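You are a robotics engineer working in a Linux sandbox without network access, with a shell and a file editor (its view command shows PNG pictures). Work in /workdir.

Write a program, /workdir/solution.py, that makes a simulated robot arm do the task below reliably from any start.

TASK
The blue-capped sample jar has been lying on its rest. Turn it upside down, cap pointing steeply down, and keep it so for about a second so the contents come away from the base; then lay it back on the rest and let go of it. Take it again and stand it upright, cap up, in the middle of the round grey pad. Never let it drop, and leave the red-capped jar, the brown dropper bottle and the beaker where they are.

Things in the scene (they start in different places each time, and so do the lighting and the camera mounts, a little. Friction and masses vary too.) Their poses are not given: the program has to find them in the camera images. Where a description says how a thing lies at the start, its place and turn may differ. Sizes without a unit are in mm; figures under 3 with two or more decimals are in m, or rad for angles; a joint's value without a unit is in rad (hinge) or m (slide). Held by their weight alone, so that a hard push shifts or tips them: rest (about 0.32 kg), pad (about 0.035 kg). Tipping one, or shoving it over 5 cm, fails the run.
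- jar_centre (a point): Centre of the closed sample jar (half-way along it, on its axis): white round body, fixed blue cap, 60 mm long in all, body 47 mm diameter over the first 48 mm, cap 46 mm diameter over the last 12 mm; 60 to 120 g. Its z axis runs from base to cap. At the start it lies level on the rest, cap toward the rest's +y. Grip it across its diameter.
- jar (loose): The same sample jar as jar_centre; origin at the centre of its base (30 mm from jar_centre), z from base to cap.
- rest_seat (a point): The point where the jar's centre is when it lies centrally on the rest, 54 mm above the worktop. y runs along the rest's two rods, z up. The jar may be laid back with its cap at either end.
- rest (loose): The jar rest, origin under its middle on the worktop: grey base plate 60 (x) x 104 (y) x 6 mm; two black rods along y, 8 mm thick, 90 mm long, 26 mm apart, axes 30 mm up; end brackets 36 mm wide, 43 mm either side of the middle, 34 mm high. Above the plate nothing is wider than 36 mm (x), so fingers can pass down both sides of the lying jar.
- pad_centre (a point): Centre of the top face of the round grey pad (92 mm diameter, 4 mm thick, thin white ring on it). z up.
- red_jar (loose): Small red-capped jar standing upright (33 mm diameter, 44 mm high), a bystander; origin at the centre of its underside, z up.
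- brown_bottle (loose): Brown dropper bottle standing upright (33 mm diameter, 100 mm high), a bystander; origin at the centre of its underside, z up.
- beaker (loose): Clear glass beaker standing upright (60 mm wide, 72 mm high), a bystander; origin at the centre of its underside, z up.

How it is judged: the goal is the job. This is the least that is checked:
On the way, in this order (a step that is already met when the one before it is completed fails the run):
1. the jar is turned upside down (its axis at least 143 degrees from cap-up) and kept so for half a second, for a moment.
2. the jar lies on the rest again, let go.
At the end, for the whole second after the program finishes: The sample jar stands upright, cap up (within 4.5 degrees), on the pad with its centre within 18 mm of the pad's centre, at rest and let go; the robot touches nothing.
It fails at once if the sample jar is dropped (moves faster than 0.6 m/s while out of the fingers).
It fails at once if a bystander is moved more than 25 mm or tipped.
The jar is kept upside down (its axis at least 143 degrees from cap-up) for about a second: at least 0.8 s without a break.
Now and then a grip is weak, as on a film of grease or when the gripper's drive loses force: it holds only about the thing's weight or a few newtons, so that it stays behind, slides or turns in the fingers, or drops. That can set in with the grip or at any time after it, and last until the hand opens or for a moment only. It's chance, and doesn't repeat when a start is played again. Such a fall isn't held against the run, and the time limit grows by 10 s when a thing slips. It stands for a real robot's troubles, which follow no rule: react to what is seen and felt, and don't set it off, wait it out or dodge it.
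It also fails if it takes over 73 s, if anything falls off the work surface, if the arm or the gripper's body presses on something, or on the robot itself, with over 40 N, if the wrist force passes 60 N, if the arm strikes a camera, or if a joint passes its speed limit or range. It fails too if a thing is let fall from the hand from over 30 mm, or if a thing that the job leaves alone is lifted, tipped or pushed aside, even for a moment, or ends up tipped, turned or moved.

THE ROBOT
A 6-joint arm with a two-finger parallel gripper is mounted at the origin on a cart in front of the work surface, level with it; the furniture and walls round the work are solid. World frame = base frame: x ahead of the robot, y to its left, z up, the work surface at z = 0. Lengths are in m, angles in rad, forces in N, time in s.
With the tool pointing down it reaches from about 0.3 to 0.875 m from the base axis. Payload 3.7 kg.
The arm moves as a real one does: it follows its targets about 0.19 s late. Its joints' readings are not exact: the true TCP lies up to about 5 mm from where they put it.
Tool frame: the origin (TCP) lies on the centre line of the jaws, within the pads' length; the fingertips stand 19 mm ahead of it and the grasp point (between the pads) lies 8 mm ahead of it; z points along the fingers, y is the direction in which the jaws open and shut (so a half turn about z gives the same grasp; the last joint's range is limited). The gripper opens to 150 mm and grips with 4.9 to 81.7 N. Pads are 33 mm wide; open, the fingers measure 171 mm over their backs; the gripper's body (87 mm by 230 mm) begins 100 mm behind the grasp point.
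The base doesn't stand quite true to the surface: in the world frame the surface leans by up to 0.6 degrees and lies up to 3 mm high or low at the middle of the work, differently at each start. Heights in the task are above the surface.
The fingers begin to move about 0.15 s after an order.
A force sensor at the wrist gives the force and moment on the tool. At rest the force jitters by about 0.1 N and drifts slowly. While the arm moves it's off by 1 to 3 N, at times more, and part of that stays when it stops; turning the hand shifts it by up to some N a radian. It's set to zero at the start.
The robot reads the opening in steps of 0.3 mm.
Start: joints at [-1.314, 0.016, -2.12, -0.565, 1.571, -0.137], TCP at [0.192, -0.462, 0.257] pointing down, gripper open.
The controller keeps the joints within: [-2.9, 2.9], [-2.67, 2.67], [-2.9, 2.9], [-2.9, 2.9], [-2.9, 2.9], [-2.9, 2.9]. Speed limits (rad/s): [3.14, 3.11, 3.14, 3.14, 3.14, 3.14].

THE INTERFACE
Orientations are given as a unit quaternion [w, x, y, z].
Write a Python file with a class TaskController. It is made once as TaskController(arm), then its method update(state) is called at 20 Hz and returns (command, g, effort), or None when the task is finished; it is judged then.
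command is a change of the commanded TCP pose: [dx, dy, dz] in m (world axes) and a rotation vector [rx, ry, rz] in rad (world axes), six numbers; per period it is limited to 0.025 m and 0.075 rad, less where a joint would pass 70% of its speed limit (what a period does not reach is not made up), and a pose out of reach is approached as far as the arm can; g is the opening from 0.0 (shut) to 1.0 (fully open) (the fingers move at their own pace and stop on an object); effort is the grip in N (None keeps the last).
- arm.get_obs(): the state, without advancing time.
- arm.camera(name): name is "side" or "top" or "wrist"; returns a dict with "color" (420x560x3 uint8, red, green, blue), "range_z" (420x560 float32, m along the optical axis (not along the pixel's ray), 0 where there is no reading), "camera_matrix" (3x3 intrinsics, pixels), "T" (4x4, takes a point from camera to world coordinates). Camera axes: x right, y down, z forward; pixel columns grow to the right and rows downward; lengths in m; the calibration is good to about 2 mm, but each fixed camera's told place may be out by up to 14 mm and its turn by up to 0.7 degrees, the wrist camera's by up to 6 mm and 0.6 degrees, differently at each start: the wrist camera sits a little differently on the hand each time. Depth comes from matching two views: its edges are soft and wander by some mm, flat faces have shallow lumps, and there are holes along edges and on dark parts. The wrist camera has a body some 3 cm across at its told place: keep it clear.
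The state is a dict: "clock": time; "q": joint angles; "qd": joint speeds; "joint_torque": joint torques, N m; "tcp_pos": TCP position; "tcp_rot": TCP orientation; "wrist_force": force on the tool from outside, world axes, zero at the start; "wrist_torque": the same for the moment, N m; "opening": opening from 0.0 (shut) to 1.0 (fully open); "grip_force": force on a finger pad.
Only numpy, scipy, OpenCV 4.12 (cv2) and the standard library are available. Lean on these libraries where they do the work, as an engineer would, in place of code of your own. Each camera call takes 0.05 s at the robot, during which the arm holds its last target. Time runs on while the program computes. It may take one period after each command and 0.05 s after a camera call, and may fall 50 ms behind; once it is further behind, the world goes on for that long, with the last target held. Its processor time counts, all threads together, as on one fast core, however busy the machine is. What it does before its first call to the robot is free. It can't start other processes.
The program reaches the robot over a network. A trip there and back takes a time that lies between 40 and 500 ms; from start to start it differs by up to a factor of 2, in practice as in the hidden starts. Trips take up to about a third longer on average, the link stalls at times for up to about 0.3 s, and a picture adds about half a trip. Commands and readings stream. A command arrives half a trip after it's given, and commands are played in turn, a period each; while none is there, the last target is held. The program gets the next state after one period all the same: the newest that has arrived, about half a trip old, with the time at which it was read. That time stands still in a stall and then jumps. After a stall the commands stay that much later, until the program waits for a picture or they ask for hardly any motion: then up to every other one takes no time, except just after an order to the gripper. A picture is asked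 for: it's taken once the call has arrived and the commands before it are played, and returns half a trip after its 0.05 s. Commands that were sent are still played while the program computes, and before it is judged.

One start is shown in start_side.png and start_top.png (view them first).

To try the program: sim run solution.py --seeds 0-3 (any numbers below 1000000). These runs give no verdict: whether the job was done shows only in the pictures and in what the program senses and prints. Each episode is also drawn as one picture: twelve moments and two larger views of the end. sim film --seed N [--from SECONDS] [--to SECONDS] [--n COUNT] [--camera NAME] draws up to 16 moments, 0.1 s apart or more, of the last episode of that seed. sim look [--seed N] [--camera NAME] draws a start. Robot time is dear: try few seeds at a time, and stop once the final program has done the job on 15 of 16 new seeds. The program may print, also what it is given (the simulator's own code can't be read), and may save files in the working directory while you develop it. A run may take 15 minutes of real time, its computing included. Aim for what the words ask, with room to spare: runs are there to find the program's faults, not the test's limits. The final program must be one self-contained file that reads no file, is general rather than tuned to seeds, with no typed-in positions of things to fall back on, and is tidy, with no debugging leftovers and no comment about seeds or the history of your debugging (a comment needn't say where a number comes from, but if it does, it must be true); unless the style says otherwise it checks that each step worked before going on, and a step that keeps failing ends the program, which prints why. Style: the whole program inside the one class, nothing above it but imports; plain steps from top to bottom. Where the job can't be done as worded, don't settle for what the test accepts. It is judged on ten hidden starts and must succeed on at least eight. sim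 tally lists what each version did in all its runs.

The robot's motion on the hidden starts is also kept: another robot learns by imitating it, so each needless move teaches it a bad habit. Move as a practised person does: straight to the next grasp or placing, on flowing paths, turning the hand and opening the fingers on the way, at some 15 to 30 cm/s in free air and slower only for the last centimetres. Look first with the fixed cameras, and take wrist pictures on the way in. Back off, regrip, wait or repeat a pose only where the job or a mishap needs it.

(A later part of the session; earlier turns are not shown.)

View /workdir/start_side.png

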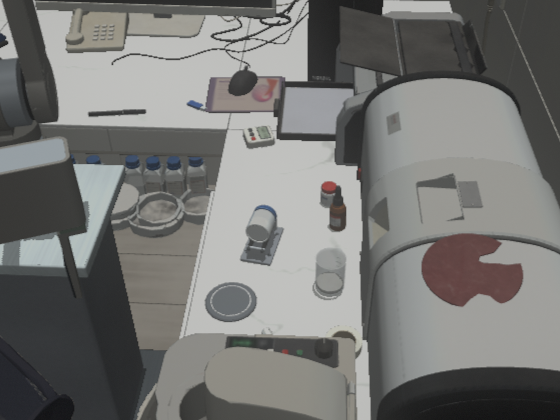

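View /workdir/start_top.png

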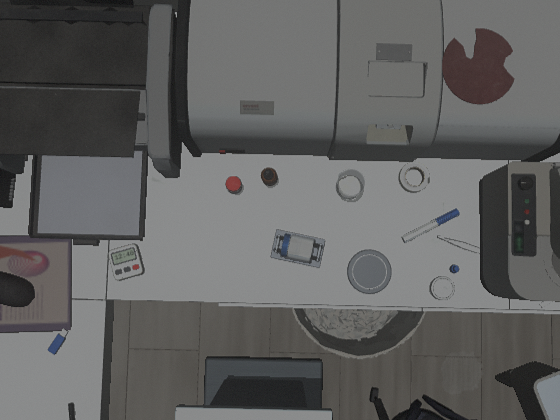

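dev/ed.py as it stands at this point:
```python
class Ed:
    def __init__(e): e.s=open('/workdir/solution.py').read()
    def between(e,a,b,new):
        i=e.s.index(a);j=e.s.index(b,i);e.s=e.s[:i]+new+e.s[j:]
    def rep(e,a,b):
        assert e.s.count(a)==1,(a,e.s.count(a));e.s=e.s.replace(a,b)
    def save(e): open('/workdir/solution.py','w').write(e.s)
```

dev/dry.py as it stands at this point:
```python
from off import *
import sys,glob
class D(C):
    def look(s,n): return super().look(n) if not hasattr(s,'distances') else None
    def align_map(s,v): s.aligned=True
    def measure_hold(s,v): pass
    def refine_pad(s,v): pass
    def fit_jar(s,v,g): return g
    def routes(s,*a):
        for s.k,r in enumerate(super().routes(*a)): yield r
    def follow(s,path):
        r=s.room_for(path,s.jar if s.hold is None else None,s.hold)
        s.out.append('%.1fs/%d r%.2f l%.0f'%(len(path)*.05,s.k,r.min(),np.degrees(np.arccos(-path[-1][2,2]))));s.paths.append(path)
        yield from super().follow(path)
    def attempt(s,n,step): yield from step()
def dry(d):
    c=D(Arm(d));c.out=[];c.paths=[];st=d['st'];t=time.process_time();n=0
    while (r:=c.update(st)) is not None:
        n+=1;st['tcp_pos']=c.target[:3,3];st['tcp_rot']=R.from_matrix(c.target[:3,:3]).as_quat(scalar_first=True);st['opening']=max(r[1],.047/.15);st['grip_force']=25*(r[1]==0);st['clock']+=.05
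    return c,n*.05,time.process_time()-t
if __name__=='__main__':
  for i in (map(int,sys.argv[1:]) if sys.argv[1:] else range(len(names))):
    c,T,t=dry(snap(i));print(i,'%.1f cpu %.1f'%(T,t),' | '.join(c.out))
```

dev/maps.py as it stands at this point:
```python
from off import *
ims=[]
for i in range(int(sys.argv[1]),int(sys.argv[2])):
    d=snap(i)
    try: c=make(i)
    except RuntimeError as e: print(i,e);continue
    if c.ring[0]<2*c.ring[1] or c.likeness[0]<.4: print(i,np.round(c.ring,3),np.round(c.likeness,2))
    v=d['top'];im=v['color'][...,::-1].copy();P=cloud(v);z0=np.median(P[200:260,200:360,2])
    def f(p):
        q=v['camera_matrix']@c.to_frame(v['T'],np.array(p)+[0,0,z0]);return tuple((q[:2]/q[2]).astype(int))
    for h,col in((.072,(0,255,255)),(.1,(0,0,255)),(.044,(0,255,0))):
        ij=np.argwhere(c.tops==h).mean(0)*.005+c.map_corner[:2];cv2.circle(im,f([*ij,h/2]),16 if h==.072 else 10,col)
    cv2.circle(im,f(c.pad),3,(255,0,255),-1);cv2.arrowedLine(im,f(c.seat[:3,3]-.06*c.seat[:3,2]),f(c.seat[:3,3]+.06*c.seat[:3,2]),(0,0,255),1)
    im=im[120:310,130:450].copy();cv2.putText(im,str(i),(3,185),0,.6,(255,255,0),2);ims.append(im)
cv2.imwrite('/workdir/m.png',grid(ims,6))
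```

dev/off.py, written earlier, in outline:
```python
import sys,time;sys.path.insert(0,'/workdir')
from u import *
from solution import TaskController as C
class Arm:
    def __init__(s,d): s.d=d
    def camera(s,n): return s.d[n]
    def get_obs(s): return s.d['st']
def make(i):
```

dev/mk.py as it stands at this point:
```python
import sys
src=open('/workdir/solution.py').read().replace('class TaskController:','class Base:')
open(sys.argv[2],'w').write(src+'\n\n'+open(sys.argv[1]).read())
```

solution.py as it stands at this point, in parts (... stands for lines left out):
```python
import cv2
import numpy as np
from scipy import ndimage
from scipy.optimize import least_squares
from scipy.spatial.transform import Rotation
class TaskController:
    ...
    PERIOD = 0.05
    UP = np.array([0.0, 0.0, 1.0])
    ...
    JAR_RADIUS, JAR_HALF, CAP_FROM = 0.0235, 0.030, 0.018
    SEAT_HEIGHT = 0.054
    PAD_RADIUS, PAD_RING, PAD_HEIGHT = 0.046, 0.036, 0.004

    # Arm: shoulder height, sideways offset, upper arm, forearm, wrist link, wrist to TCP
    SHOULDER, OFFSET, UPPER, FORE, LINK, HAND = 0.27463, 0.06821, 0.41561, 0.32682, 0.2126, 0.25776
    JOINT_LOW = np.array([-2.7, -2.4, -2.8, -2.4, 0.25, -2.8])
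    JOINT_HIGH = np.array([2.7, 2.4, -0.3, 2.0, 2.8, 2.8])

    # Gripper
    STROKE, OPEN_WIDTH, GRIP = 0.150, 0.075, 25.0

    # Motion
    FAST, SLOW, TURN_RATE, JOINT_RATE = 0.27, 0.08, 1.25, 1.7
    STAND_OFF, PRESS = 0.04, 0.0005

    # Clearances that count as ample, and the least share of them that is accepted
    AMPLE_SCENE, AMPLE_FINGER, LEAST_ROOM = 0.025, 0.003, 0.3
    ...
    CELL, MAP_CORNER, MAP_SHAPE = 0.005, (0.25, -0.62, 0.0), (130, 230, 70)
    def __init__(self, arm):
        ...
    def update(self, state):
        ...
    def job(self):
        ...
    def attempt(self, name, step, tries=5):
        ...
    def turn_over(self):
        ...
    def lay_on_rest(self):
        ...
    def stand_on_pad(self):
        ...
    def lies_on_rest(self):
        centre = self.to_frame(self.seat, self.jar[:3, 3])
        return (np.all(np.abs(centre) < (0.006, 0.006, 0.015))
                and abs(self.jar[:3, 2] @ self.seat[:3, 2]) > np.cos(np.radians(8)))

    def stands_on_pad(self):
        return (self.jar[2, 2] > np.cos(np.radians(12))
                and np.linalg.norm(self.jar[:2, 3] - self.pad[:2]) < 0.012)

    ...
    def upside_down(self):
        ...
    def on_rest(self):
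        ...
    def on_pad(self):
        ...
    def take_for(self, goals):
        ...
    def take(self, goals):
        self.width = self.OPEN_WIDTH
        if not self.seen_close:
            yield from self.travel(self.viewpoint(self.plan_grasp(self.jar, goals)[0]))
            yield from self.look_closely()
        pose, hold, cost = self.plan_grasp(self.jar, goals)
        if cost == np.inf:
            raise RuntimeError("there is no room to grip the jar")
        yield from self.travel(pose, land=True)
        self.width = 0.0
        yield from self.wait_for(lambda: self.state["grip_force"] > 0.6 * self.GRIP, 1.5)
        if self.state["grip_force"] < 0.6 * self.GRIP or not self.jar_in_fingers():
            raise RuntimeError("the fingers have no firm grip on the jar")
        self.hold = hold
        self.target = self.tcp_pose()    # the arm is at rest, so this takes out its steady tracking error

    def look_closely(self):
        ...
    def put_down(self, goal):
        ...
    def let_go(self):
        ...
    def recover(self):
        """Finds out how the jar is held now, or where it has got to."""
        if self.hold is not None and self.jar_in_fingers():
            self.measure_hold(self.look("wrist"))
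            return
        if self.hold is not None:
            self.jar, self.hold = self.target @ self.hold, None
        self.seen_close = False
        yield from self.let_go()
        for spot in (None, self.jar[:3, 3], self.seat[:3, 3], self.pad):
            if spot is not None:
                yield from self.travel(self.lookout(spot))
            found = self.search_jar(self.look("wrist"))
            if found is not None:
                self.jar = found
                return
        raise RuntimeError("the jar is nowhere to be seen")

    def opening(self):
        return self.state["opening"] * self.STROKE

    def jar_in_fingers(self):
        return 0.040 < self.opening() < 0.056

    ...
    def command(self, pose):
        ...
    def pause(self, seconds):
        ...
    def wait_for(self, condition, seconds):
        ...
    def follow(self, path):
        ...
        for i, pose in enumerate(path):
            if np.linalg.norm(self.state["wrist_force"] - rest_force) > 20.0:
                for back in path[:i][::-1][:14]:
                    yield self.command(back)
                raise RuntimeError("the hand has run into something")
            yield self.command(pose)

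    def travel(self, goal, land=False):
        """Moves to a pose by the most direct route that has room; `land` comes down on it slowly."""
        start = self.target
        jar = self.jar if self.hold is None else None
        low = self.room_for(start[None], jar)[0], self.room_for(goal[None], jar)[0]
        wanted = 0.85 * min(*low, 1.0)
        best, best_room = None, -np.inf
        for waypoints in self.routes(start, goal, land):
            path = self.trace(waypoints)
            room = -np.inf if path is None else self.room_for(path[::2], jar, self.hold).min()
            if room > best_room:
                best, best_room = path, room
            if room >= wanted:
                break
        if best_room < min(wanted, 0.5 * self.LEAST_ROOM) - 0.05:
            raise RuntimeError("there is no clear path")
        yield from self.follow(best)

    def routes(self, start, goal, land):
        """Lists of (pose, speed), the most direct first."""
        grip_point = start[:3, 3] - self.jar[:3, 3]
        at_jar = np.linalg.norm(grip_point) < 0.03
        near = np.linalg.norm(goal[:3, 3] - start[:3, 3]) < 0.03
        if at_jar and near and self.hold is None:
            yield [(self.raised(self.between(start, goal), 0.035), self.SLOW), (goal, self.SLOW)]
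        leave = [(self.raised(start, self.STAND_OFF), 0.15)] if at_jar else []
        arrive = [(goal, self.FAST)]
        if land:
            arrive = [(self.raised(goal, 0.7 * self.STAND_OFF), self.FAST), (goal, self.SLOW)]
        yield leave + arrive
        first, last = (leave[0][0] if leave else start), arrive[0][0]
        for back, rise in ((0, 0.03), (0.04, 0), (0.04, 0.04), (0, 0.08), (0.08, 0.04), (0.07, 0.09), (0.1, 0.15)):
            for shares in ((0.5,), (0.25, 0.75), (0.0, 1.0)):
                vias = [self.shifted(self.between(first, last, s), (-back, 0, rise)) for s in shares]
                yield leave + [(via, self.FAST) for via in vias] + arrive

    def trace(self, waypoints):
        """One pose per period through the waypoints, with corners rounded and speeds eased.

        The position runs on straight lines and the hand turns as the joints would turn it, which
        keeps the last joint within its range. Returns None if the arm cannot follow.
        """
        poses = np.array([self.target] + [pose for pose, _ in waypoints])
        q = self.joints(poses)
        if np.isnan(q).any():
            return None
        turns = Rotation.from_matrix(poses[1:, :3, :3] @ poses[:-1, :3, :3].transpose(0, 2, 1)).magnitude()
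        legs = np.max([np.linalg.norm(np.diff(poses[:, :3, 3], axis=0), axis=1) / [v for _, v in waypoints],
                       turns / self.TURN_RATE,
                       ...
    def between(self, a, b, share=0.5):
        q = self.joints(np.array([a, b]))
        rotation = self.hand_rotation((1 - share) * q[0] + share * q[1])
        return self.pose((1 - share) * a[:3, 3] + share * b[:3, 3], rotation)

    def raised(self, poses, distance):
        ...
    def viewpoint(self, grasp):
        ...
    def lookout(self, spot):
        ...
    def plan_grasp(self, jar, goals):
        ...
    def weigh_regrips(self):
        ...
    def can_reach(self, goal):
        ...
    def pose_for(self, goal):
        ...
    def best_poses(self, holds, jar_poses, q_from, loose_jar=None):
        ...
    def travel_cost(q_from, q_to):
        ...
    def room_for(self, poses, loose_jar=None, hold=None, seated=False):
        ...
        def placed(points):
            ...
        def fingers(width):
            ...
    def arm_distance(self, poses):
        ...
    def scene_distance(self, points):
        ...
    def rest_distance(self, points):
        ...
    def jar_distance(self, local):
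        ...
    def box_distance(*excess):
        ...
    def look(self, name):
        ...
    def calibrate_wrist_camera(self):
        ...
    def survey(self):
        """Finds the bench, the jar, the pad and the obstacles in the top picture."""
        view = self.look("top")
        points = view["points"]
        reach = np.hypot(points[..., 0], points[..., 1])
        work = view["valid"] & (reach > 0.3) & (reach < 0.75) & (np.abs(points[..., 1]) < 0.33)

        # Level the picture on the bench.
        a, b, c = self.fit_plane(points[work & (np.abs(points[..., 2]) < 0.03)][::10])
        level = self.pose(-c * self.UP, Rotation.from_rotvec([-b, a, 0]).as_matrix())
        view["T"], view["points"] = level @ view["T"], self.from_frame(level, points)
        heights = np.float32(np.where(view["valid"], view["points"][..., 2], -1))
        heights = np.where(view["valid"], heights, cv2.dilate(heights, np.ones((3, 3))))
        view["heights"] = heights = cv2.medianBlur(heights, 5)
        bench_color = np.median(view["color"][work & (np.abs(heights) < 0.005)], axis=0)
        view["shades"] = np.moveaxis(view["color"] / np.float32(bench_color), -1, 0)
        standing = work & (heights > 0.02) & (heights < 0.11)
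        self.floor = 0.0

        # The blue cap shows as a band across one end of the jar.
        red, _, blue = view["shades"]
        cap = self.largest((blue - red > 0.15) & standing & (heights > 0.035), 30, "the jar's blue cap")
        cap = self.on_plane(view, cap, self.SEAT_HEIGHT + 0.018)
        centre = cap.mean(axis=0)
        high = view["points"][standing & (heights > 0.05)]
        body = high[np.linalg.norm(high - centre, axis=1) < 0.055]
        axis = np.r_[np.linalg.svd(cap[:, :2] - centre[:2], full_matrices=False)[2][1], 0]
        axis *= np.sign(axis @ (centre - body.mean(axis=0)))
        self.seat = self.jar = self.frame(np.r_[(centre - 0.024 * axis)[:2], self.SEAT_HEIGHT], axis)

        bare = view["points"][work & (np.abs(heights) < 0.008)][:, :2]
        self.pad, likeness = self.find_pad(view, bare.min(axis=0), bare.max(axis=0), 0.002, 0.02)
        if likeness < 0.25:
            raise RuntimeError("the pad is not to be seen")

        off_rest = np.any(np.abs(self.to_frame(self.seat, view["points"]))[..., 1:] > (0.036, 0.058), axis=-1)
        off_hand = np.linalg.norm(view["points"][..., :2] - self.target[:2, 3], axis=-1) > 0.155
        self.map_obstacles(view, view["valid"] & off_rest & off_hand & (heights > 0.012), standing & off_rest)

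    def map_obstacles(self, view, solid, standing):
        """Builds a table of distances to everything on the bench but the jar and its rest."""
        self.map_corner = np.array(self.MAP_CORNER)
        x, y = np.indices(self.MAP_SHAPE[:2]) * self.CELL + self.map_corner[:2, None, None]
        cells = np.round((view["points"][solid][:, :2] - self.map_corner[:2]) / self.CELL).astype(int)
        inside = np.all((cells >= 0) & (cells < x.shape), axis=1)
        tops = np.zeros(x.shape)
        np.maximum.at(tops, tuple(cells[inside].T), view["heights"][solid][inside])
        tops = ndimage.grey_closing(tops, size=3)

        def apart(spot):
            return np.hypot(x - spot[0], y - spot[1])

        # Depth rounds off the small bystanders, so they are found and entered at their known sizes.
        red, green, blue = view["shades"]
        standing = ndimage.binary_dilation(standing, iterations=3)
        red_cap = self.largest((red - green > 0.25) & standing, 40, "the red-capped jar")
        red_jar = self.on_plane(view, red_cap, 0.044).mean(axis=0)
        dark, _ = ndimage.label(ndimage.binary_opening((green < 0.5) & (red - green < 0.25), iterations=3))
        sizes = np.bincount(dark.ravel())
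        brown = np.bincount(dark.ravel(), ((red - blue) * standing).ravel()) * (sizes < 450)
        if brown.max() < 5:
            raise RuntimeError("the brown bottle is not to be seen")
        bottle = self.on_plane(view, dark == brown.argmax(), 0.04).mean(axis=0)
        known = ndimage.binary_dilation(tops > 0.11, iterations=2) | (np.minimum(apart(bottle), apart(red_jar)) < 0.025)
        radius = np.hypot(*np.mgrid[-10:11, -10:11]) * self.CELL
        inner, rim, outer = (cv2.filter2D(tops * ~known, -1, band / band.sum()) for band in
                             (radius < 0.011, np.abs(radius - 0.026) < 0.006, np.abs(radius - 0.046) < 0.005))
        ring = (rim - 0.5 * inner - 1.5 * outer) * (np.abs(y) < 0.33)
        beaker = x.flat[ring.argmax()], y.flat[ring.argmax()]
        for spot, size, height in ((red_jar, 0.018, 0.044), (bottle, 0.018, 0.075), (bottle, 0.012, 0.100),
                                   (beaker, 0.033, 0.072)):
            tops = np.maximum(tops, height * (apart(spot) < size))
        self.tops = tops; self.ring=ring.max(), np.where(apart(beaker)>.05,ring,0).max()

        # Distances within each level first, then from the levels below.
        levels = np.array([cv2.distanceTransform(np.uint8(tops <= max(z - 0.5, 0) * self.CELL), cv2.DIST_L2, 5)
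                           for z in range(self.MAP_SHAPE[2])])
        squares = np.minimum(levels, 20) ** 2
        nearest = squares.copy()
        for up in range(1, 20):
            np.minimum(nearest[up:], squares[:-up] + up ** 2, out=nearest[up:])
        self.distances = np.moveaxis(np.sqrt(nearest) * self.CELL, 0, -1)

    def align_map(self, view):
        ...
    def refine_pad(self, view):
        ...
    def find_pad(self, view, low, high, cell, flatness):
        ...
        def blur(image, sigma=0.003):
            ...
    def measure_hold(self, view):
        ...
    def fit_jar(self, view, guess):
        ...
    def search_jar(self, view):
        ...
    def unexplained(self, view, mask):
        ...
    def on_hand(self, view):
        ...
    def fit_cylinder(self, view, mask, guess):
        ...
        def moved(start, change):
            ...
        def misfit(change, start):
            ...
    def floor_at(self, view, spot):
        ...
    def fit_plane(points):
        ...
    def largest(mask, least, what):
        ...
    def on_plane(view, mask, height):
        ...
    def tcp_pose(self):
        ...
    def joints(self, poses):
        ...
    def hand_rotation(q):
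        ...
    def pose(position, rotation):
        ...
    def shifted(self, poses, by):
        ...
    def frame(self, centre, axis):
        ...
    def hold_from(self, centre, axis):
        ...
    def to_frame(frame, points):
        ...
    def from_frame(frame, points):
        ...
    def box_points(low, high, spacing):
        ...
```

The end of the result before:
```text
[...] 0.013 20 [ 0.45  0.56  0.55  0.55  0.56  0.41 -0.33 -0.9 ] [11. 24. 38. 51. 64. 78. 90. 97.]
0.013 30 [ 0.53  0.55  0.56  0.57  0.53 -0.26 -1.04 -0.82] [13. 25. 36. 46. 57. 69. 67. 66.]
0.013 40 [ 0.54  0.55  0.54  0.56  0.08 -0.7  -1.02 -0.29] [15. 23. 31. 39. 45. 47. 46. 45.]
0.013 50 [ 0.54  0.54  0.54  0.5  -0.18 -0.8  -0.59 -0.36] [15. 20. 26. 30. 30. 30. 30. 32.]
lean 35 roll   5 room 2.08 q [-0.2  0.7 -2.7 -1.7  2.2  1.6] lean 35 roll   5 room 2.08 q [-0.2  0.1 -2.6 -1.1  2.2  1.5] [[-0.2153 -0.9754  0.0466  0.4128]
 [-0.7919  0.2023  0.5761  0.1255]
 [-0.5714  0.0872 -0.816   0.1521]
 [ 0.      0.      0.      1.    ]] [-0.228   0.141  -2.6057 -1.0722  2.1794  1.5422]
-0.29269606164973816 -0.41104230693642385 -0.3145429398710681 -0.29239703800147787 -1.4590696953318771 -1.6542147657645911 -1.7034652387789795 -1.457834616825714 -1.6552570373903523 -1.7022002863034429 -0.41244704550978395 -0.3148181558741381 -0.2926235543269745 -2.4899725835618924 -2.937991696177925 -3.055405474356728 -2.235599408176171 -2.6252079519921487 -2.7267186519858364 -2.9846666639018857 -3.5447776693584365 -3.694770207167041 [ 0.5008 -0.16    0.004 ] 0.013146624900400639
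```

```bash
cd /workdir; cat > dev/p5.py <<'E'
from ed import *
e=Ed()
e.rep("0.150, 0.075, 25.0","0.150, 0.070, 20.0")
e.rep("(heights > 0.012), standing","(heights > 0.018), standing")
e.between('        dark, _ = ndimage.label(','        known = ndimage','''        amber = cv2.blur((red - blue) / (red + blue + 0.1) * (standing & (red < 0.6) & (red - green < 0.25)), (15, 15))
        amber[ndimage.maximum_filter(red_cap | (view["heights"] > 0.12), 9)] = 0
        if amber.max() < 0.02:
            raise RuntimeError("the brown bottle is not to be seen")
        glass = ndimage.maximum_filter(amber == amber.max(), 23) & (green < 0.45)
        bottle = self.on_plane(view, glass | (amber == amber.max()), 0.04).mean(axis=0)
''')
e.between('        beaker = x.flat','        # Distances within','''        rings = (ring == ndimage.maximum_filter(ring, 11)) & (ring > max(0.7 * ring.max(), 0.003))
        beakers = [(spot, 0.033, 0.072) for spot in zip(x[rings], y[rings])]    # in doubt, more than one
        for spot, size, height in [(red_jar, 0.018, 0.044), (bottle, 0.018, 0.075), (bottle, 0.012, 0.1)] + beakers:
            tops = np.maximum(tops, height * (apart(spot) < size))
        self.tops = tops; self.ring=(ring.max(),len(beakers),amber.max(),*bottle[:2])

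''')
e.between('''        yield from self.wait_for(lambda: self.state["grip_force"]''','        self.hold = hold\n','''        yield from self.wait_for(lambda: self.opening() < 2 * self.JAR_RADIUS + 0.004, 2.5)
        firm = yield from self.wait_for(lambda: self.state["grip_force"] > 0.6 * self.GRIP, 0.4)
        if not (firm and self.jar_in_fingers()):
            raise RuntimeError("the fingers have no firm grip on the jar")
''')
e.between('''        if self.hold is not None and self.jar_in_fingers():
            self.measure''','    def opening','''        if self.hold is not None and self.jar_in_fingers():
            self.measure_hold(self.look("wrist"))
            return
        last_known = self.jar if self.hold is None else self.target @ self.hold
        self.hold, self.seen_close = None, False
        if not self.aligned:
            return
        yield from self.let_go()
        for spot in (None, last_known[:3, 3], self.seat[:3, 3], self.pad):
            if spot is not None:
                yield from self.travel(self.lookout(spot))
            found = self.search_jar(self.look("wrist"))
            if found is not None:
                self.jar = found
                if np.linalg.norm(found[:3, 3] - self.target[:3, 3]) < 0.15:
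                    yield from self.look_closely()
                return
        raise RuntimeError("the jar is nowhere to be seen")

''')
e.rep("< (0.006, 0.006, 0.015))","< (0.004, 0.010, 0.010))")
e.rep("np.cos(np.radians(8))","np.cos(np.radians(12))")
e.between("    def travel(self","    def trace",'''    def travel(self, goal, land=False):
        """Moves to a pose by the most direct route that has room; `land` comes down on it slowly."""
        loose_jar = self.jar if self.hold is None else None
        ends = self.room_for(np.array([self.target, goal]), loose_jar, self.hold)
        wanted = np.clip(0.85 * ends.min(), self.LEAST_ROOM, 0.85)
        best, best_room = None, -np.inf
        for waypoints in self.routes(self.target, goal, land):
            path = self.trace(waypoints)
            if path is None:
                continue
            # A cramped start or end is no fault of the route, which need only not make it worse.
            room = self.room_for(path[::2], loose_jar, self.hold)
            for end, pose in zip(ends, (self.target, goal)):
                close_by = np.linalg.norm(path[::2] - pose, axis=1) @ (0.1, 0.1, 0.1, 1.0) < 0.03
                room[close_by & (room > end - 0.1)] = np.inf
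            if room.min() > best_room:
                best, best_room = path, room.min()
            if best_room >= wanted:
                break
        if best_room < 0.6 * self.LEAST_ROOM:
            raise RuntimeError("there is no clear path")
        yield from self.follow(best)

    def routes(self, start, goal, land):
        """Lists of (pose, speed), the most direct first."""
        at_jar = np.linalg.norm(start[:3, 3] - self.jar[:3, 3]) < 0.03
        distance = np.linalg.norm(goal[:3, 3] - start[:3, 3])
        if distance < 0.008 and np.linalg.norm(goal[:3, :3] - start[:3, :3]) < 0.2:
            yield [(goal, self.SLOW)]
        if distance < 0.03 and at_jar and self.hold is None:
            yield [(self.raised(self.between(start, goal), 0.035), self.SLOW), (goal, self.SLOW)]
        leave = [(self.raised(start, self.STAND_OFF), 0.15)] if at_jar else []
        arrive = [(goal, self.FAST)]
        if land:
            arrive = [(self.raised(goal, 0.7 * self.STAND_OFF), self.FAST), (goal, self.SLOW)]
        yield leave + arrive
        first, last = (leave[0][0] if leave else start), arrive[0][0]
        for back, rise in ((0.02, 0), (0, 0.03), (0.04, 0), (-0.04, 0), (0.04, 0.04), (-0.06, 0.04), (0, 0.08),
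                           (0.08, 0.04), (0.07, 0.09), (0, 0.15), (0.1, 0.15)):
            for shares in ((0.5,), (0.25, 0.75), (0.0, 1.0)):
                vias = [self.shifted(self.between(first, last, s), (-back, 0, rise)) for s in shares]
                yield leave + [(via, self.FAST) for via in vias] + arrive

''')
e.rep('''        q = self.joints(np.array([a, b]))
        rotation =''','''        q = np.nan_to_num(self.joints(np.array([a, b])))
        rotation =''')
e.save()
E
python3 dev/p5.py; export OMP_NUM_THREADS=1 OPENBLAS_NUM_THREADS=1; python3 dev/dry.py | grep -v Done | awk '{m=9;for(i=1;i<=NF;i++) if($i~/^r/){v=substr($i,2)+0; if(v<m)m=v}; if(m<0.7||$2>15.5||NF<10) print}'; sed -i 's/    if c.ring\[0\].*/    print(i,np.round(c.ring[:3],3),end=";")/' dev/maps.py; python3 dev/maps.py 0 64
```

View /workdir/m.png

```text
4 16.9 cpu 1.2 2.5s/0 r1.99 l40 | 1.1s/0 r2.08 l40 | 1.9s/0 r2.08 l40 | 1.6s/0 r2.08 l40 | 0.9s/0 r2.08 l40 | 3.6s/5 r0.90 l55 | 2.8s/0 r0.81 l35 | 0.8s/0 r0.74 l35 | 0.9s/0 r0.74 l35
8 16.0 cpu 1.2 2.9s/0 r2.08 l30 | 1.1s/0 r1.04 l30 | 1.9s/7 r1.04 l50 | 1.6s/2 r0.78 l30 | 0.8s/0 r1.04 l30 | 2.4s/15 r1.04 l55 | 2.6s/3 r0.87 l35 | 0.8s/0 r0.97 l35 | 0.9s/0 r0.97 l35
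11 14.9 cpu 1.1 2.4s/0 r1.98 l40 | 1.1s/0 r0.78 l40 | 1.9s/1 r0.78 l41 | 1.6s/1 r0.91 l40 | 0.8s/0 r0.78 l40 | 2.1s/5 r0.64 l31 | 2.1s/0 r0.64 l60 | 1.0s/0 r0.94 l60 | 0.9s/0 r0.95 l60
15 15.1 cpu 1.3 2.6s/0 r1.61 l40 | 1.1s/0 r0.60 l40 | 1.9s/1 r0.60 l41 | 1.6s/1 r0.83 l40 | 0.8s/0 r0.60 l40 | 2.1s/5 r0.57 l33 | 2.1s/0 r0.57 l60 | 1.0s/0 r1.06 l60 | 0.9s/0 r1.07 l60
16 13.6 cpu 1.0 2.1s/0 r2.08 l25 | 1.1s/0 r0.99 l25 | 1.8s/0 r0.96 l65 | 1.6s/0 r0.97 l25 | 0.8s/0 r0.98 l25 | 1.3s/0 r0.61 l38 | 2.0s/0 r0.59 l55 | 0.9s/0 r1.21 l55 | 0.9s/0 r1.21 l55
23 16.9 cpu 1.0 2.9s/0 r1.81 l35 | 1.1s/0 r1.19 l35 | 1.9s/1 r1.16 l47 | 1.7s/1 r1.15 l35 | 0.8s/0 r1.19 l35 | 3.7s/5 r1.17 l28 | 2.1s/0 r1.17 l70 | 0.8s/0 r1.43 l70 | 0.9s/0 r1.43 l70
26 14.2 cpu 0.9 2.8s/0 r1.47 l18 | 1.1s/0 r0.83 l18 | 1.8s/0 r0.84 l70 | 1.6s/0 r0.90 l18 | 0.8s/0 r0.83 l18 | 1.3s/0 r0.76 l33 | 2.1s/1 r0.66 l60 | 0.8s/0 r0.73 l60 | 0.9s/0 r0.73 l60
28 17.6 cpu 0.8 2.8s/11 r1.06 l35 | 1.1s/0 r2.08 l35 | 2.0s/0 r2.08 l47 | 1.7s/0 r2.08 l35 | 0.8s/0 r2.08 l35 | 3.6s/6 r1.00 l55 | 2.9s/0 r1.00 l35 | 0.8s/0 r0.93 l35 | 0.9s/0 r0.93 l35
36 16.9 cpu 1.0 2.8s/0 r1.78 l31 | 1.1s/0 r1.02 l31 | 1.9s/1 r0.88 l51 | 1.6s/1 r0.89 l31 | 0.8s/0 r1.00 l31 | 3.6s/5 r1.02 l25 | 2.4s/0 r1.02 l70 | 0.8s/0 r1.33 l70 | 0.9s/0 r1.34 l70
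55 14.5 cpu 1.1 2.0s/0 r2.08 l30 | 1.1s/0 r0.64 l35 | 1.9s/1 r0.65 l45 | 1.6s/1 r0.87 l35 | 0.8s/0 r0.64 l35 | 2.2s/5 r0.65 l46 | 2.0s/0 r0.71 l45 | 0.9s/0 r2.08 l45 | 0.9s/0 r2.08 l45
63 14.2 cpu 1.0 1.9s/0 r2.08 l31 | 1.1s/0 r0.62 l31 | 1.9s/1 r0.62 l50 | 1.6s/1 r0.88 l31 | 0.8s/0 r0.62 l31 | 2.1s/6 r0.55 l40 | 2.0s/0 r0.59 l50 | 0.8s/0 r1.09 l50 | 0.9s/0 r1.09 l50
0 [0.02  1.    0.169];1 [0.022 1.    0.15 ];2 [0.024 1.    0.175];3 [0.013 1.    0.158];4 [0.027 1.    0.196];5 [0.029 1.    0.215];6 [0.023 1.    0.066];7 [0.016 1.    0.18 ];8 [0.025 1.    0.225];9 [0.026 1.    0.209];10 [0.028 1.    0.098];11 [0.029 1.    0.157];12 [0.025 1.    0.173];13 [0.02  1.    0.073];14 [0.026 1.    0.185];15 [0.014 1.    0.079];16 [0.027 1.    0.19 ];17 [0.029 1.    0.078];18 [0.027 1.    0.171];19 [0.022 1.    0.095];20 [0.027 1.    0.17 ];21 [0.016 1.    0.058];22 [0.027 1.    0.218];23 [0.026 1.    0.159];24 [0.027 1.    0.177];25 [0.029 1.    0.052];26 [0.026 1.    0.099];27 [0.024 1.    0.157];28 [0.024 1.    0.157];29 [0.022 1.    0.165];30 [0.029 1.    0.081];31 [0.021 1.    0.183];32 [0.027 1.    0.182];33 [0.013 1.    0.168];34 [0.025 1.    0.067];35 [0.021 1.    0.039];36 [0.024 1.    0.093];37 [0.025 1.    0.188];38 [0.027 1.    0.085];39 [0.025 1.    0.199];40 [0.025 1.    0.087];41 [0.024 1.    0.077];42 [0.026 1.    0.066];43 [0.029 1.    0.214];44 [0.025 1.    0.167];45 [0.03 1.   0.16];46 [0.019 1.    0.217];47 [0.029 1.    0.17 ];48 [0.026 1.    0.176];49 [0.027 1.    0.074];50 [0.023 1.    0.176];51 [0.028 1.    0.205];52 [0.029 1.    0.176];53 [0.028 1.    0.182];54 [0.027 1.    0.054];55 [0.024 1.    0.178];56 [0.019 1.    0.185];57 [0.026 1.    0.205];58 [0.026 1.    0.061];59 [0.025 1.    0.114];60 [0.023 1.    0.072];61 [0.026 1.    0.185];62 [0.025 1.    0.192];63 [0.024 1.    0.06 ];
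```

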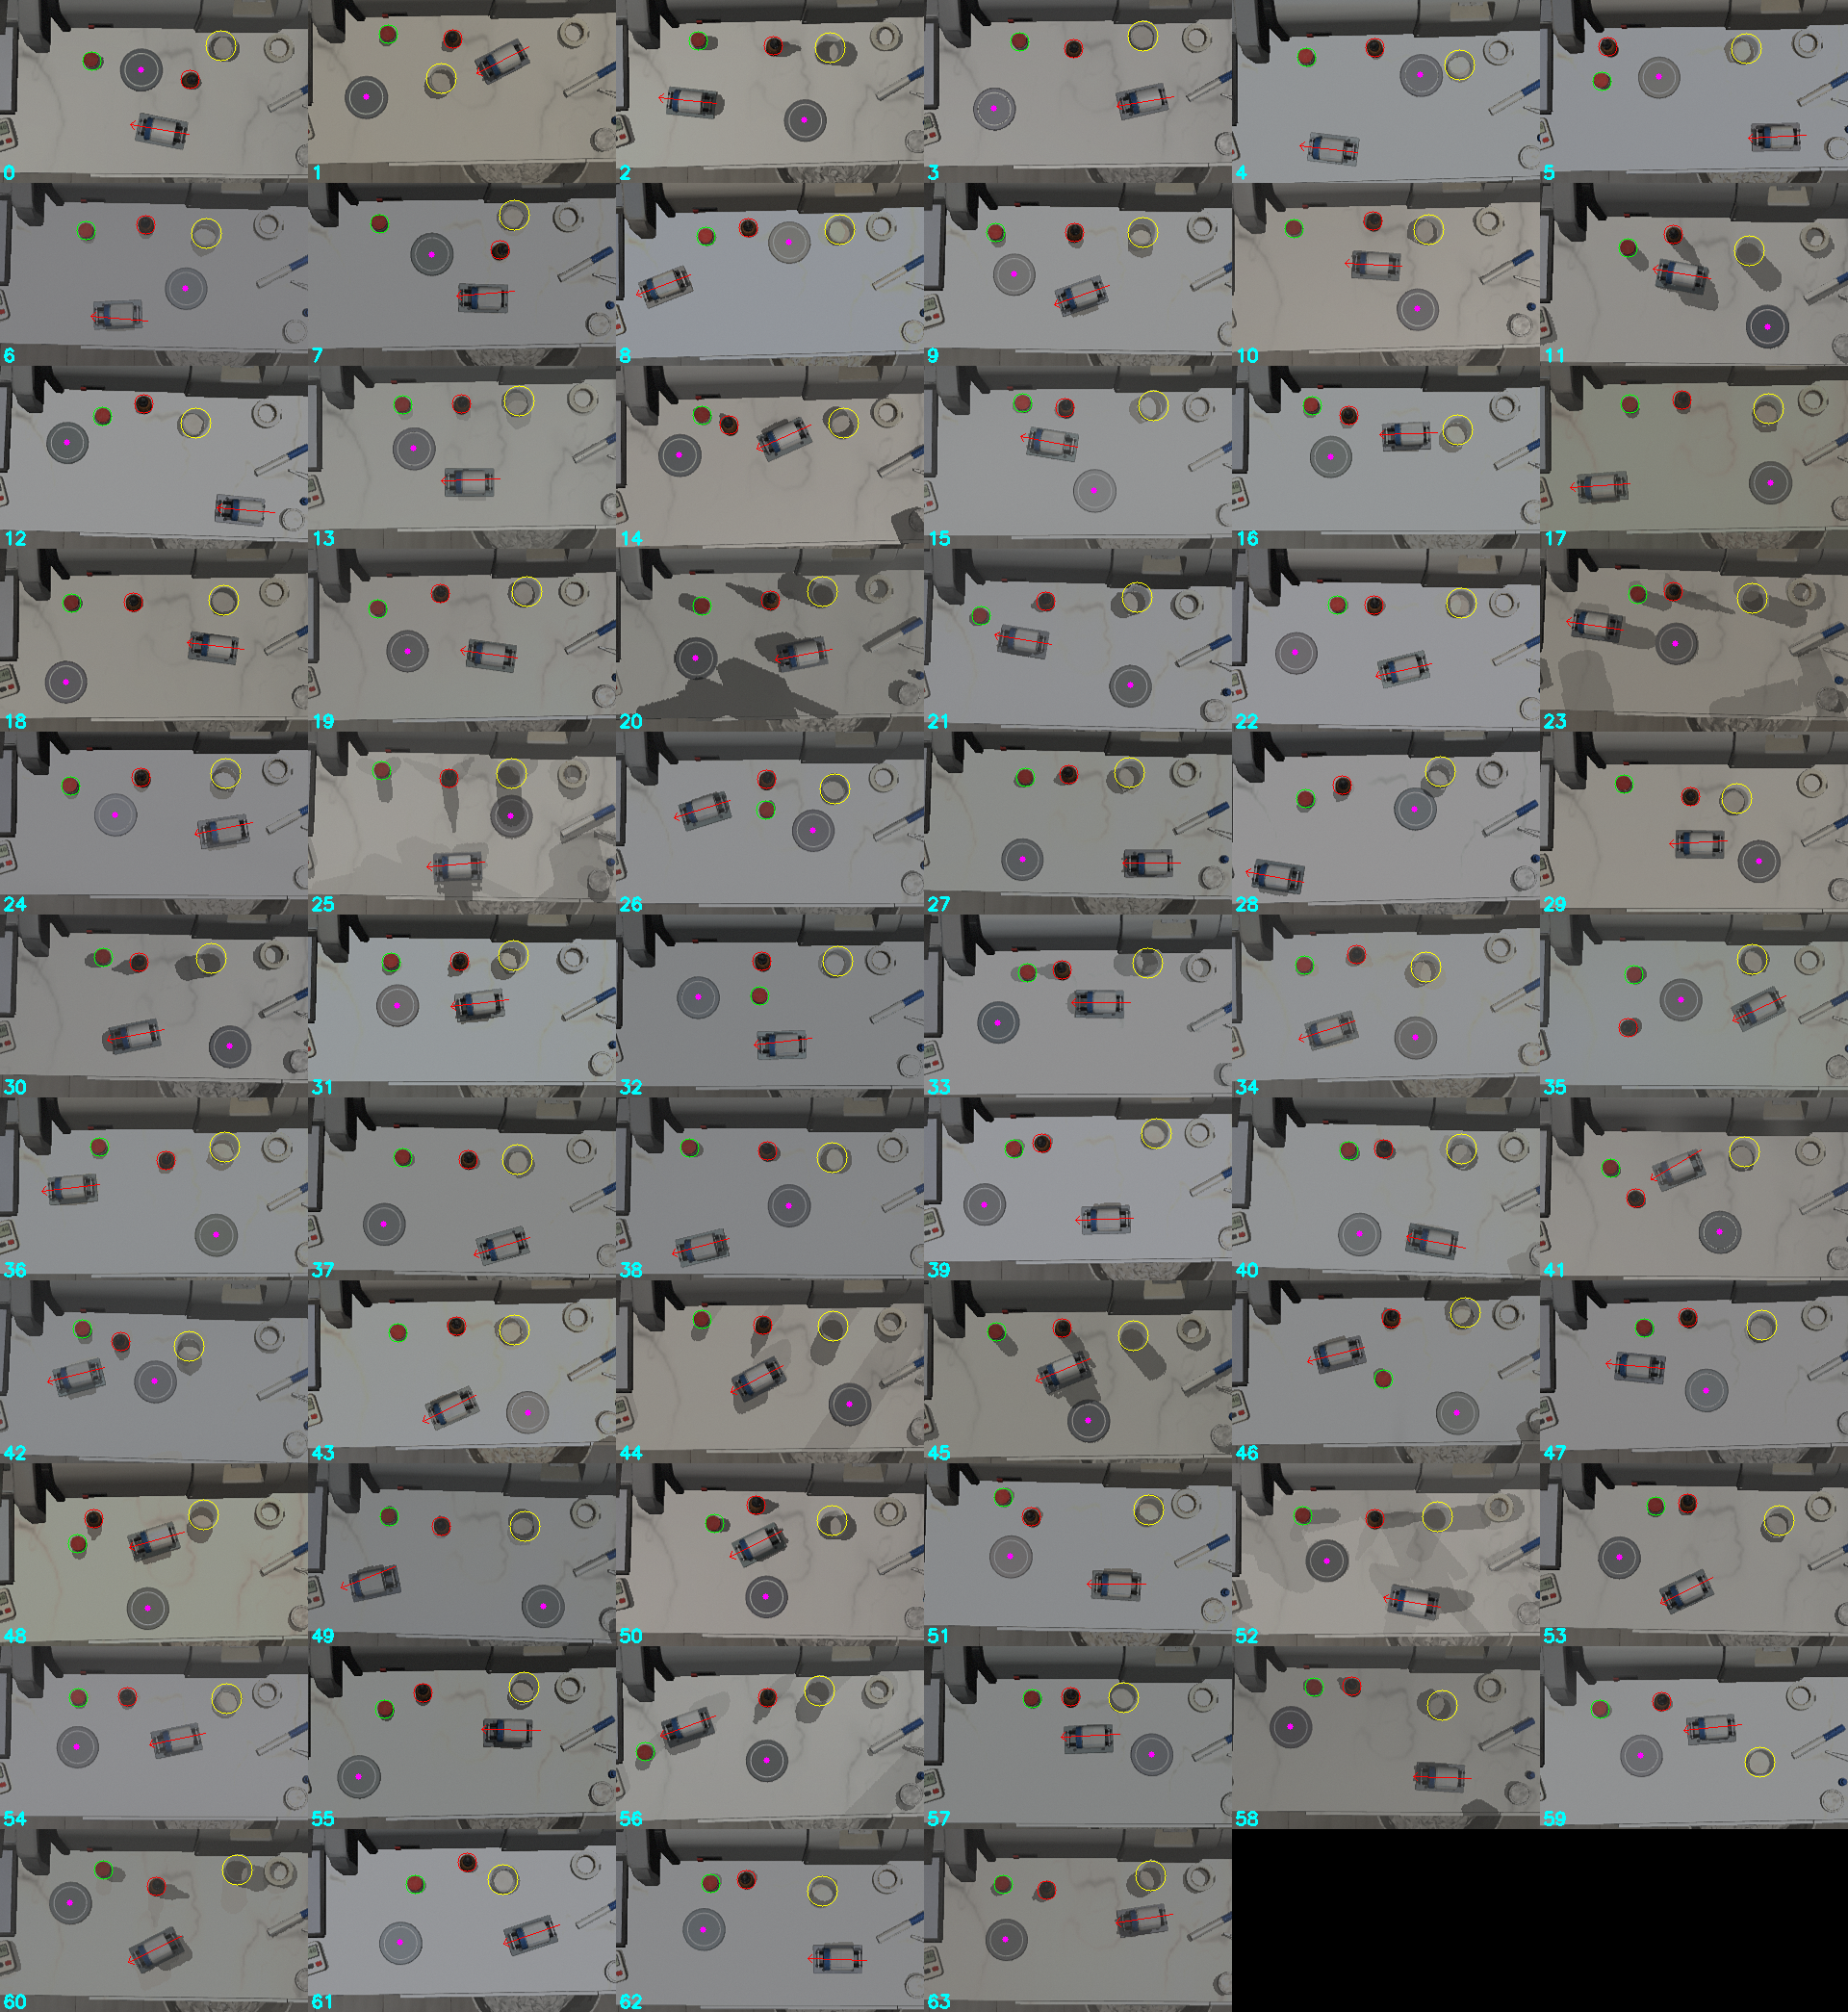

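```bash
cd /workdir/dev; cat > g.py <<'E'
from off import *
ims=[]
for i in range(64):
    c=make(i);v=snap(i)['top'];q=v['camera_matrix']@c.to_frame(v['T'],c.seat[:3,3]+[0,0,.015]);u,w=(q[:2]/q[2]).astype(int)
    n=v['color']/np.median(v['color'][200:270,200:380].reshape(-1,3),0);b=(n[...,2]-n[...,0])[w-25:w+25,u-35:u+35]
    if np.sort(b.ravel())[-40]<.27: print(i,np.sort(b.ravel())[[-10,-40,-80,-120,-200]]);ims.append(cv2.resize(np.hstack([cv2.convertScaleAbs(v['color'][w-25:w+25,u-35:u+35,::-1],alpha=1.6),cv2.applyColorMap(np.uint8(np.clip(b*800,0,255)),cv2.COLORMAP_TURBO)]),None,fx=3,fy=3,interpolation=0))
cv2.imwrite('/workdir/m.png',grid(ims,4))
E
python3 g.py; cd ..; python3 dev/mk.py dev/log_tail.py dev/t.py; sim run dev/t.py --seeds 8,16,23,26,28,49,55,63 | grep -v "  move"
```

View /workdir/m.png

```text
10 [0.2931 0.2499 0.2208 0.1197 0.074 ]
13 [0.2986 0.2561 0.2079 0.1465 0.0752]
17 [0.2833 0.2511 0.2064 0.1251 0.0991]
21 [0.2607 0.2334 0.1776 0.0821 0.0357]
34 [0.2471 0.2136 0.1721 0.0893 0.0171]
35 [0.2567 0.2142 0.1787 0.1009 0.0372]
40 [0.3106 0.2568 0.2094 0.1348 0.055 ]
41 [0.2115 0.1737 0.1318 0.0915 0.076 ]
42 [0.3034 0.2679 0.2042 0.1036 0.0601]
54 [0.2931 0.231  0.1827 0.1    0.0357]
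58 [0.2764 0.2357 0.186  0.116  0.0617]
63 [0.2849 0.2482 0.2002 0.1147 0.0657]
seed 8: ran (20.97 s, 0.53 s of it while the program computed)
  peaks (forces smoothed over 0.04 s; joint_speed as a share of its limit): {'wrist_N': 3.69, 'joint_speed': 0.39}
  printed:
    run 48227
      4.0 align [-7.3  9.2  1.5] yaw -2.8 seat [512.2 148.1  55.5] fit 0.19
      7.7 hold [ 0.  7. 30.] -> [ 1.4 10.4 31. ] fit 0.16 tilt 171
     10.0 hold [ 1.4 10.4 31. ] -> [ 1.6 10.4 31.1] fit 0.17 tilt 90
     11.3   Fz max -1.2 end -1.4
     11.7 rest? [1.1 0.6 0.1] [-0.   0.2] fit 0.18
     17.2 hold [  2.3  10.3 -55. ] -> [ -0.3  11.5 -54.1] fit 0.17 tilt 1
     17.2 pad [ 8.   0.  -0.9] like 0.31
     18.6   Fz max 0.6 end -1.0
     19.6 pad? [ 0.2  0.6 30. ] tilt 1.7 fit 0.16
    Done: the jar stands on the pad.
seed 16: ran (18.63 s, 0.68 s of it while the program computed)
  peaks (forces smoothed over 0.04 s; joint_speed as a share of its limit): {'wrist_N': 2.56, 'joint_speed': 0.42}
  printed:
    run 57413
      3.0 align [13.4 15.8  4. ] yaw 1.4 seat [ 566.5 -105.8   58. ] fit 0.20
      6.7 hold [ 0. 13. 20.] -> [ 0.4 15.  20.7] fit 0.15 tilt 171
      9.2 hold [ 0.4 15.  20.7] -> [ 0.4 15.1 20.7] fit 0.17 tilt 90
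     10.5   Fz max -0.3 end -0.9
     10.6 rest? [ 0.7 -0.5  0.6] [ 1.7 -0. ] fit 0.16
     14.8 hold [  3.5  15.  -30. ] -> [  2.9  16.9 -30.4] fit 0.20 tilt 0
     14.8 pad [-3.  -1.  -0.7] like 0.31
     16.2   Fz max 0.3 end -0.9
     17.3 pad? [ 0.3  0.7 30.1] tilt 1.6 fit 0.16
    Done: the jar stands on the pad.
seed 23: ran (22.58 s, 0.49 s of it while the program computed)
  peaks (forces smoothed over 0.04 s; joint_speed as a share of its limit): {'wrist_N': 7.09, 'joint_speed': 0.4}
  printed:
    run 86242
      3.7 align [-2.9 12.5  4. ] yaw -1.3 seat [544.8 125.4  58. ] fit 0.20
      7.6 hold [ 0.  7. 35.] -> [ 1.2  8.5 35.6] fit 0.21 tilt 170
     10.0 hold [ 1.2  8.5 35.6] -> [ 1.3  8.6 35.9] fit 0.17 tilt 90
     11.4   Fz max 0.4 end 0.4
     11.6 rest? [1.  0.4 0.5] [0.8 0.9] fit 0.20
     18.4 hold [ -3.8  14.4 -20. ] -> [ -4.1  15.4 -18.4] fit 0.16 tilt 2
     18.4 pad [ 0.   0.  -1.3] like 0.12
     20.1   Fz max 7.7 end 0.5
     21.2 pad? [ 0.8 -0.4 30.2] tilt 1.7 fit 0.17
    Done: the jar stands on the pad.
seed 26: ran (20.13 s, 0.68 s of it while the program computed)
  peaks (forces smoothed over 0.04 s; joint_speed as a share of its limit): {'wrist_N': 4.16, 'joint_speed': 0.43}
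  printed:
    run 21935
      3.7 align [16.1 -1.7 -2.1] yaw 1.5 seat [560.9  70.8  51.9] fit 0.20
      7.5 hold [ 0.  7. 10.] -> [-0.   8.7 10.1] fit 0.16 tilt 170
      9.8 hold [-0.   8.7 10.1] -> [ 0.1  8.6 10.3] fit 0.18 tilt 90
     11.2   Fz max 1.6 end -0.2
     11.4 rest? [ 0.2 -0.9  0.4] [ 0.9 -0.5] fit 0.17
     16.1 hold [  3.5  15.  -30. ] -> [  3.2  20.1 -29.9] fit 0.23 tilt 0
     16.1 pad [ 4.  -4.   1.1] like 0.40
     17.5   Fz max 3.5 end -0.0
     18.7 pad? [ 0.8  0.3 30.5] tilt 1.2 fit 0.17
    Done: the jar stands on the pad.
seed 28: ran (21.04 s, 0.93 s of it while the program computed)
  peaks (forces smoothed over 0.04 s; joint_speed as a share of its limit): {'wrist_N': 3.6, 'joint_speed': 0.58}
  printed:
    run 42885
      3.8 align [  9.8 -12.7   3.1] yaw 3.9 seat [416.6 141.3  57.1] fit 0.20
      5.5 WEAK grip 5.5
      5.7 weak over grip 20.0
      7.5 hold [ 0.  7. 35.] -> [ 0.2  9.8 36.2] fit 0.19 tilt 171
      9.8 hold [ 0.2  9.8 36.2] -> [ 0.2  9.8 36.4] fit 0.18 tilt 90
     11.2   Fz max 0.0 end -0.3
     11.4 rest? [ 0.8 -0.3  0.6] [ 1.4 -0.5] fit 0.19
     17.2 hold [  2.   10.5 -60. ] -> [  1.2  11.7 -58.9] fit 0.15 tilt 1
     17.2 pad [-6.  -1.  -0.3] like 0.32
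     18.6   Fz max 1.8 end -0.4
     19.7 pad? [-0.1  0.2 30.2] tilt 1.9 fit 0.17
    Done: the jar stands on the pad.
seed 49: ran (23.76 s, 0.73 s of it while the program computed)
  peaks (forces smoothed over 0.04 s; joint_speed as a share of its limit): {'wrist_N': 7.55, 'joint_speed': 0.37}
  printed:
    run 96224
      3.5 align [-5.3  2.6  2.5] yaw -6.0 seat [466.2 136.6  56.5] fit 0.20
      5.3 WEAK grip 3.6
    Mishap at 5.8 s while turning the jar upside down: the jar has slipped out of the fingers.
      5.8 weak over grip 2.0
      6.4   Fz max 4.5 end -0.3
      6.8 rest? [ 0.3 -0.4 -0.3] [-0.1  0.5] fit 0.19
      8.5 WEAK grip 4.1
      8.9 weak over grip 20.0
     10.6 hold [ 0.  7. 35.] -> [ 0.7  7.  35.5] fit 0.16 tilt 171
     12.9 hold [ 0.7  7.  35.5] -> [ 0.6  7.  35.6] fit 0.14 tilt 90
     14.2   Fz max 7.0 end 0.0
     14.3 rest? [-0.3 -0.6  0. ] [ 0.5 -0.4] fit 0.16
     19.5 hold [  3.1   9.6 -40. ] -> [  1.8  11.3 -39.3] fit 0.19 tilt 1
     19.5 pad [10.  -2.  -2.7] like 0.44
     21.1   Fz max 7.5 end 0.2
     22.4 pad? [ 1.2 -0.4 30.6] tilt 1.5 fit 0.17
    Done: the jar stands on the pad.
seed 55: ran (19.42 s, 0.61 s of it while the program computed)
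  peaks (forces smoothed over 0.04 s; joint_speed as a share of its limit): {'wrist_N': 5.46, 'joint_speed': 0.49}
  printed:
    run 42710
      2.8 align [18.6  0.5  2.3] yaw 0.4 seat [ 536.2 -182.6   56.3] fit 0.20
      6.5 hold [ 0.  7. 30.] -> [ 0.5  9.2 30.7] fit 0.18 tilt 171
      8.9 hold [ 0.5  9.2 30.7] -> [ 0.6  9.1 30.7] fit 0.17 tilt 90
     10.4   Fz max 0.0 end -0.2
     10.7 rest? [ 0.8 -0.5  0.2] [1.3 0.1] fit 0.16
     15.5 hold [  3.1   9.6 -40. ] -> [  3.7  13.  -40.2] fit 0.21 tilt 0
     15.5 pad [-4.   1.  -0.9] like 0.25
     16.9   Fz max 5.1 end -0.5
     18.0 pad? [ 0.7  0.7 30.2] tilt 0.9 fit 0.14
    Done: the jar stands on the pad.
seed 63: ran (23.3 s, 0.97 s of it while the program computed)
  peaks (forces smoothed over 0.04 s; joint_speed as a share of its limit): {'wrist_N': 7.87, 'joint_speed': 0.57}
  printed:
    run 79566
      3.1 align [15.4 21.7  3.3] yaw 0.4 seat [ 537.  -193.    57.3] fit 0.26
      5.0 WEAK grip 4.5
    Mishap at 5.5 s while turning the jar upside down: the jar has slipped out of the fingers.
      5.5 weak over grip 4.5
      6.2   Fz max 8.1 end 0.1
      6.7 rest? [0.5 0.6 0.9] [1.3 0.1] fit 0.20
     10.4 hold [ 0.  7. 25.] -> [-0.1  7.1 25.2] fit 0.15 tilt 170
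     12.9 hold [-0.1  7.1 25.2] -> [ 0.2  7.  24.8] fit 0.18 tilt 90
     14.3   Fz max 0.1 end -0.1
     14.5 rest? [0.7 0.8 0.5] [ 1.7 -0.3] fit 0.15
     19.3 hold [  2.8   9.8 -45. ] -> [  1.7  10.8 -44.4] fit 0.18 tilt 1
     19.3 pad [ 1.  -3.  -0.1] like 0.32
     20.8   Fz max 5.6 end -0.2
     21.9 pad? [ 0.1 -0.1 30.3] tilt 1.8 fit 0.17
    Done: the jar stands on the pad.
seed 8 drawn, picture: /workdir/pics/film_81_8.png
seed 16 drawn, picture: /workdir/pics/film_81_16.png
seed 23 drawn, picture: /workdir/pics/film_81_23.png
seed 26 drawn, picture: /workdir/pics/film_81_26.png
seed 28 drawn, picture: /workdir/pics/film_81_28.png
seed 49 drawn, picture: /workdir/pics/film_81_49.png
seed 55 drawn, picture: /workdir/pics/film_81_55.png
seed 63 drawn, picture: /workdir/pics/film_81_63.png
8 run
```

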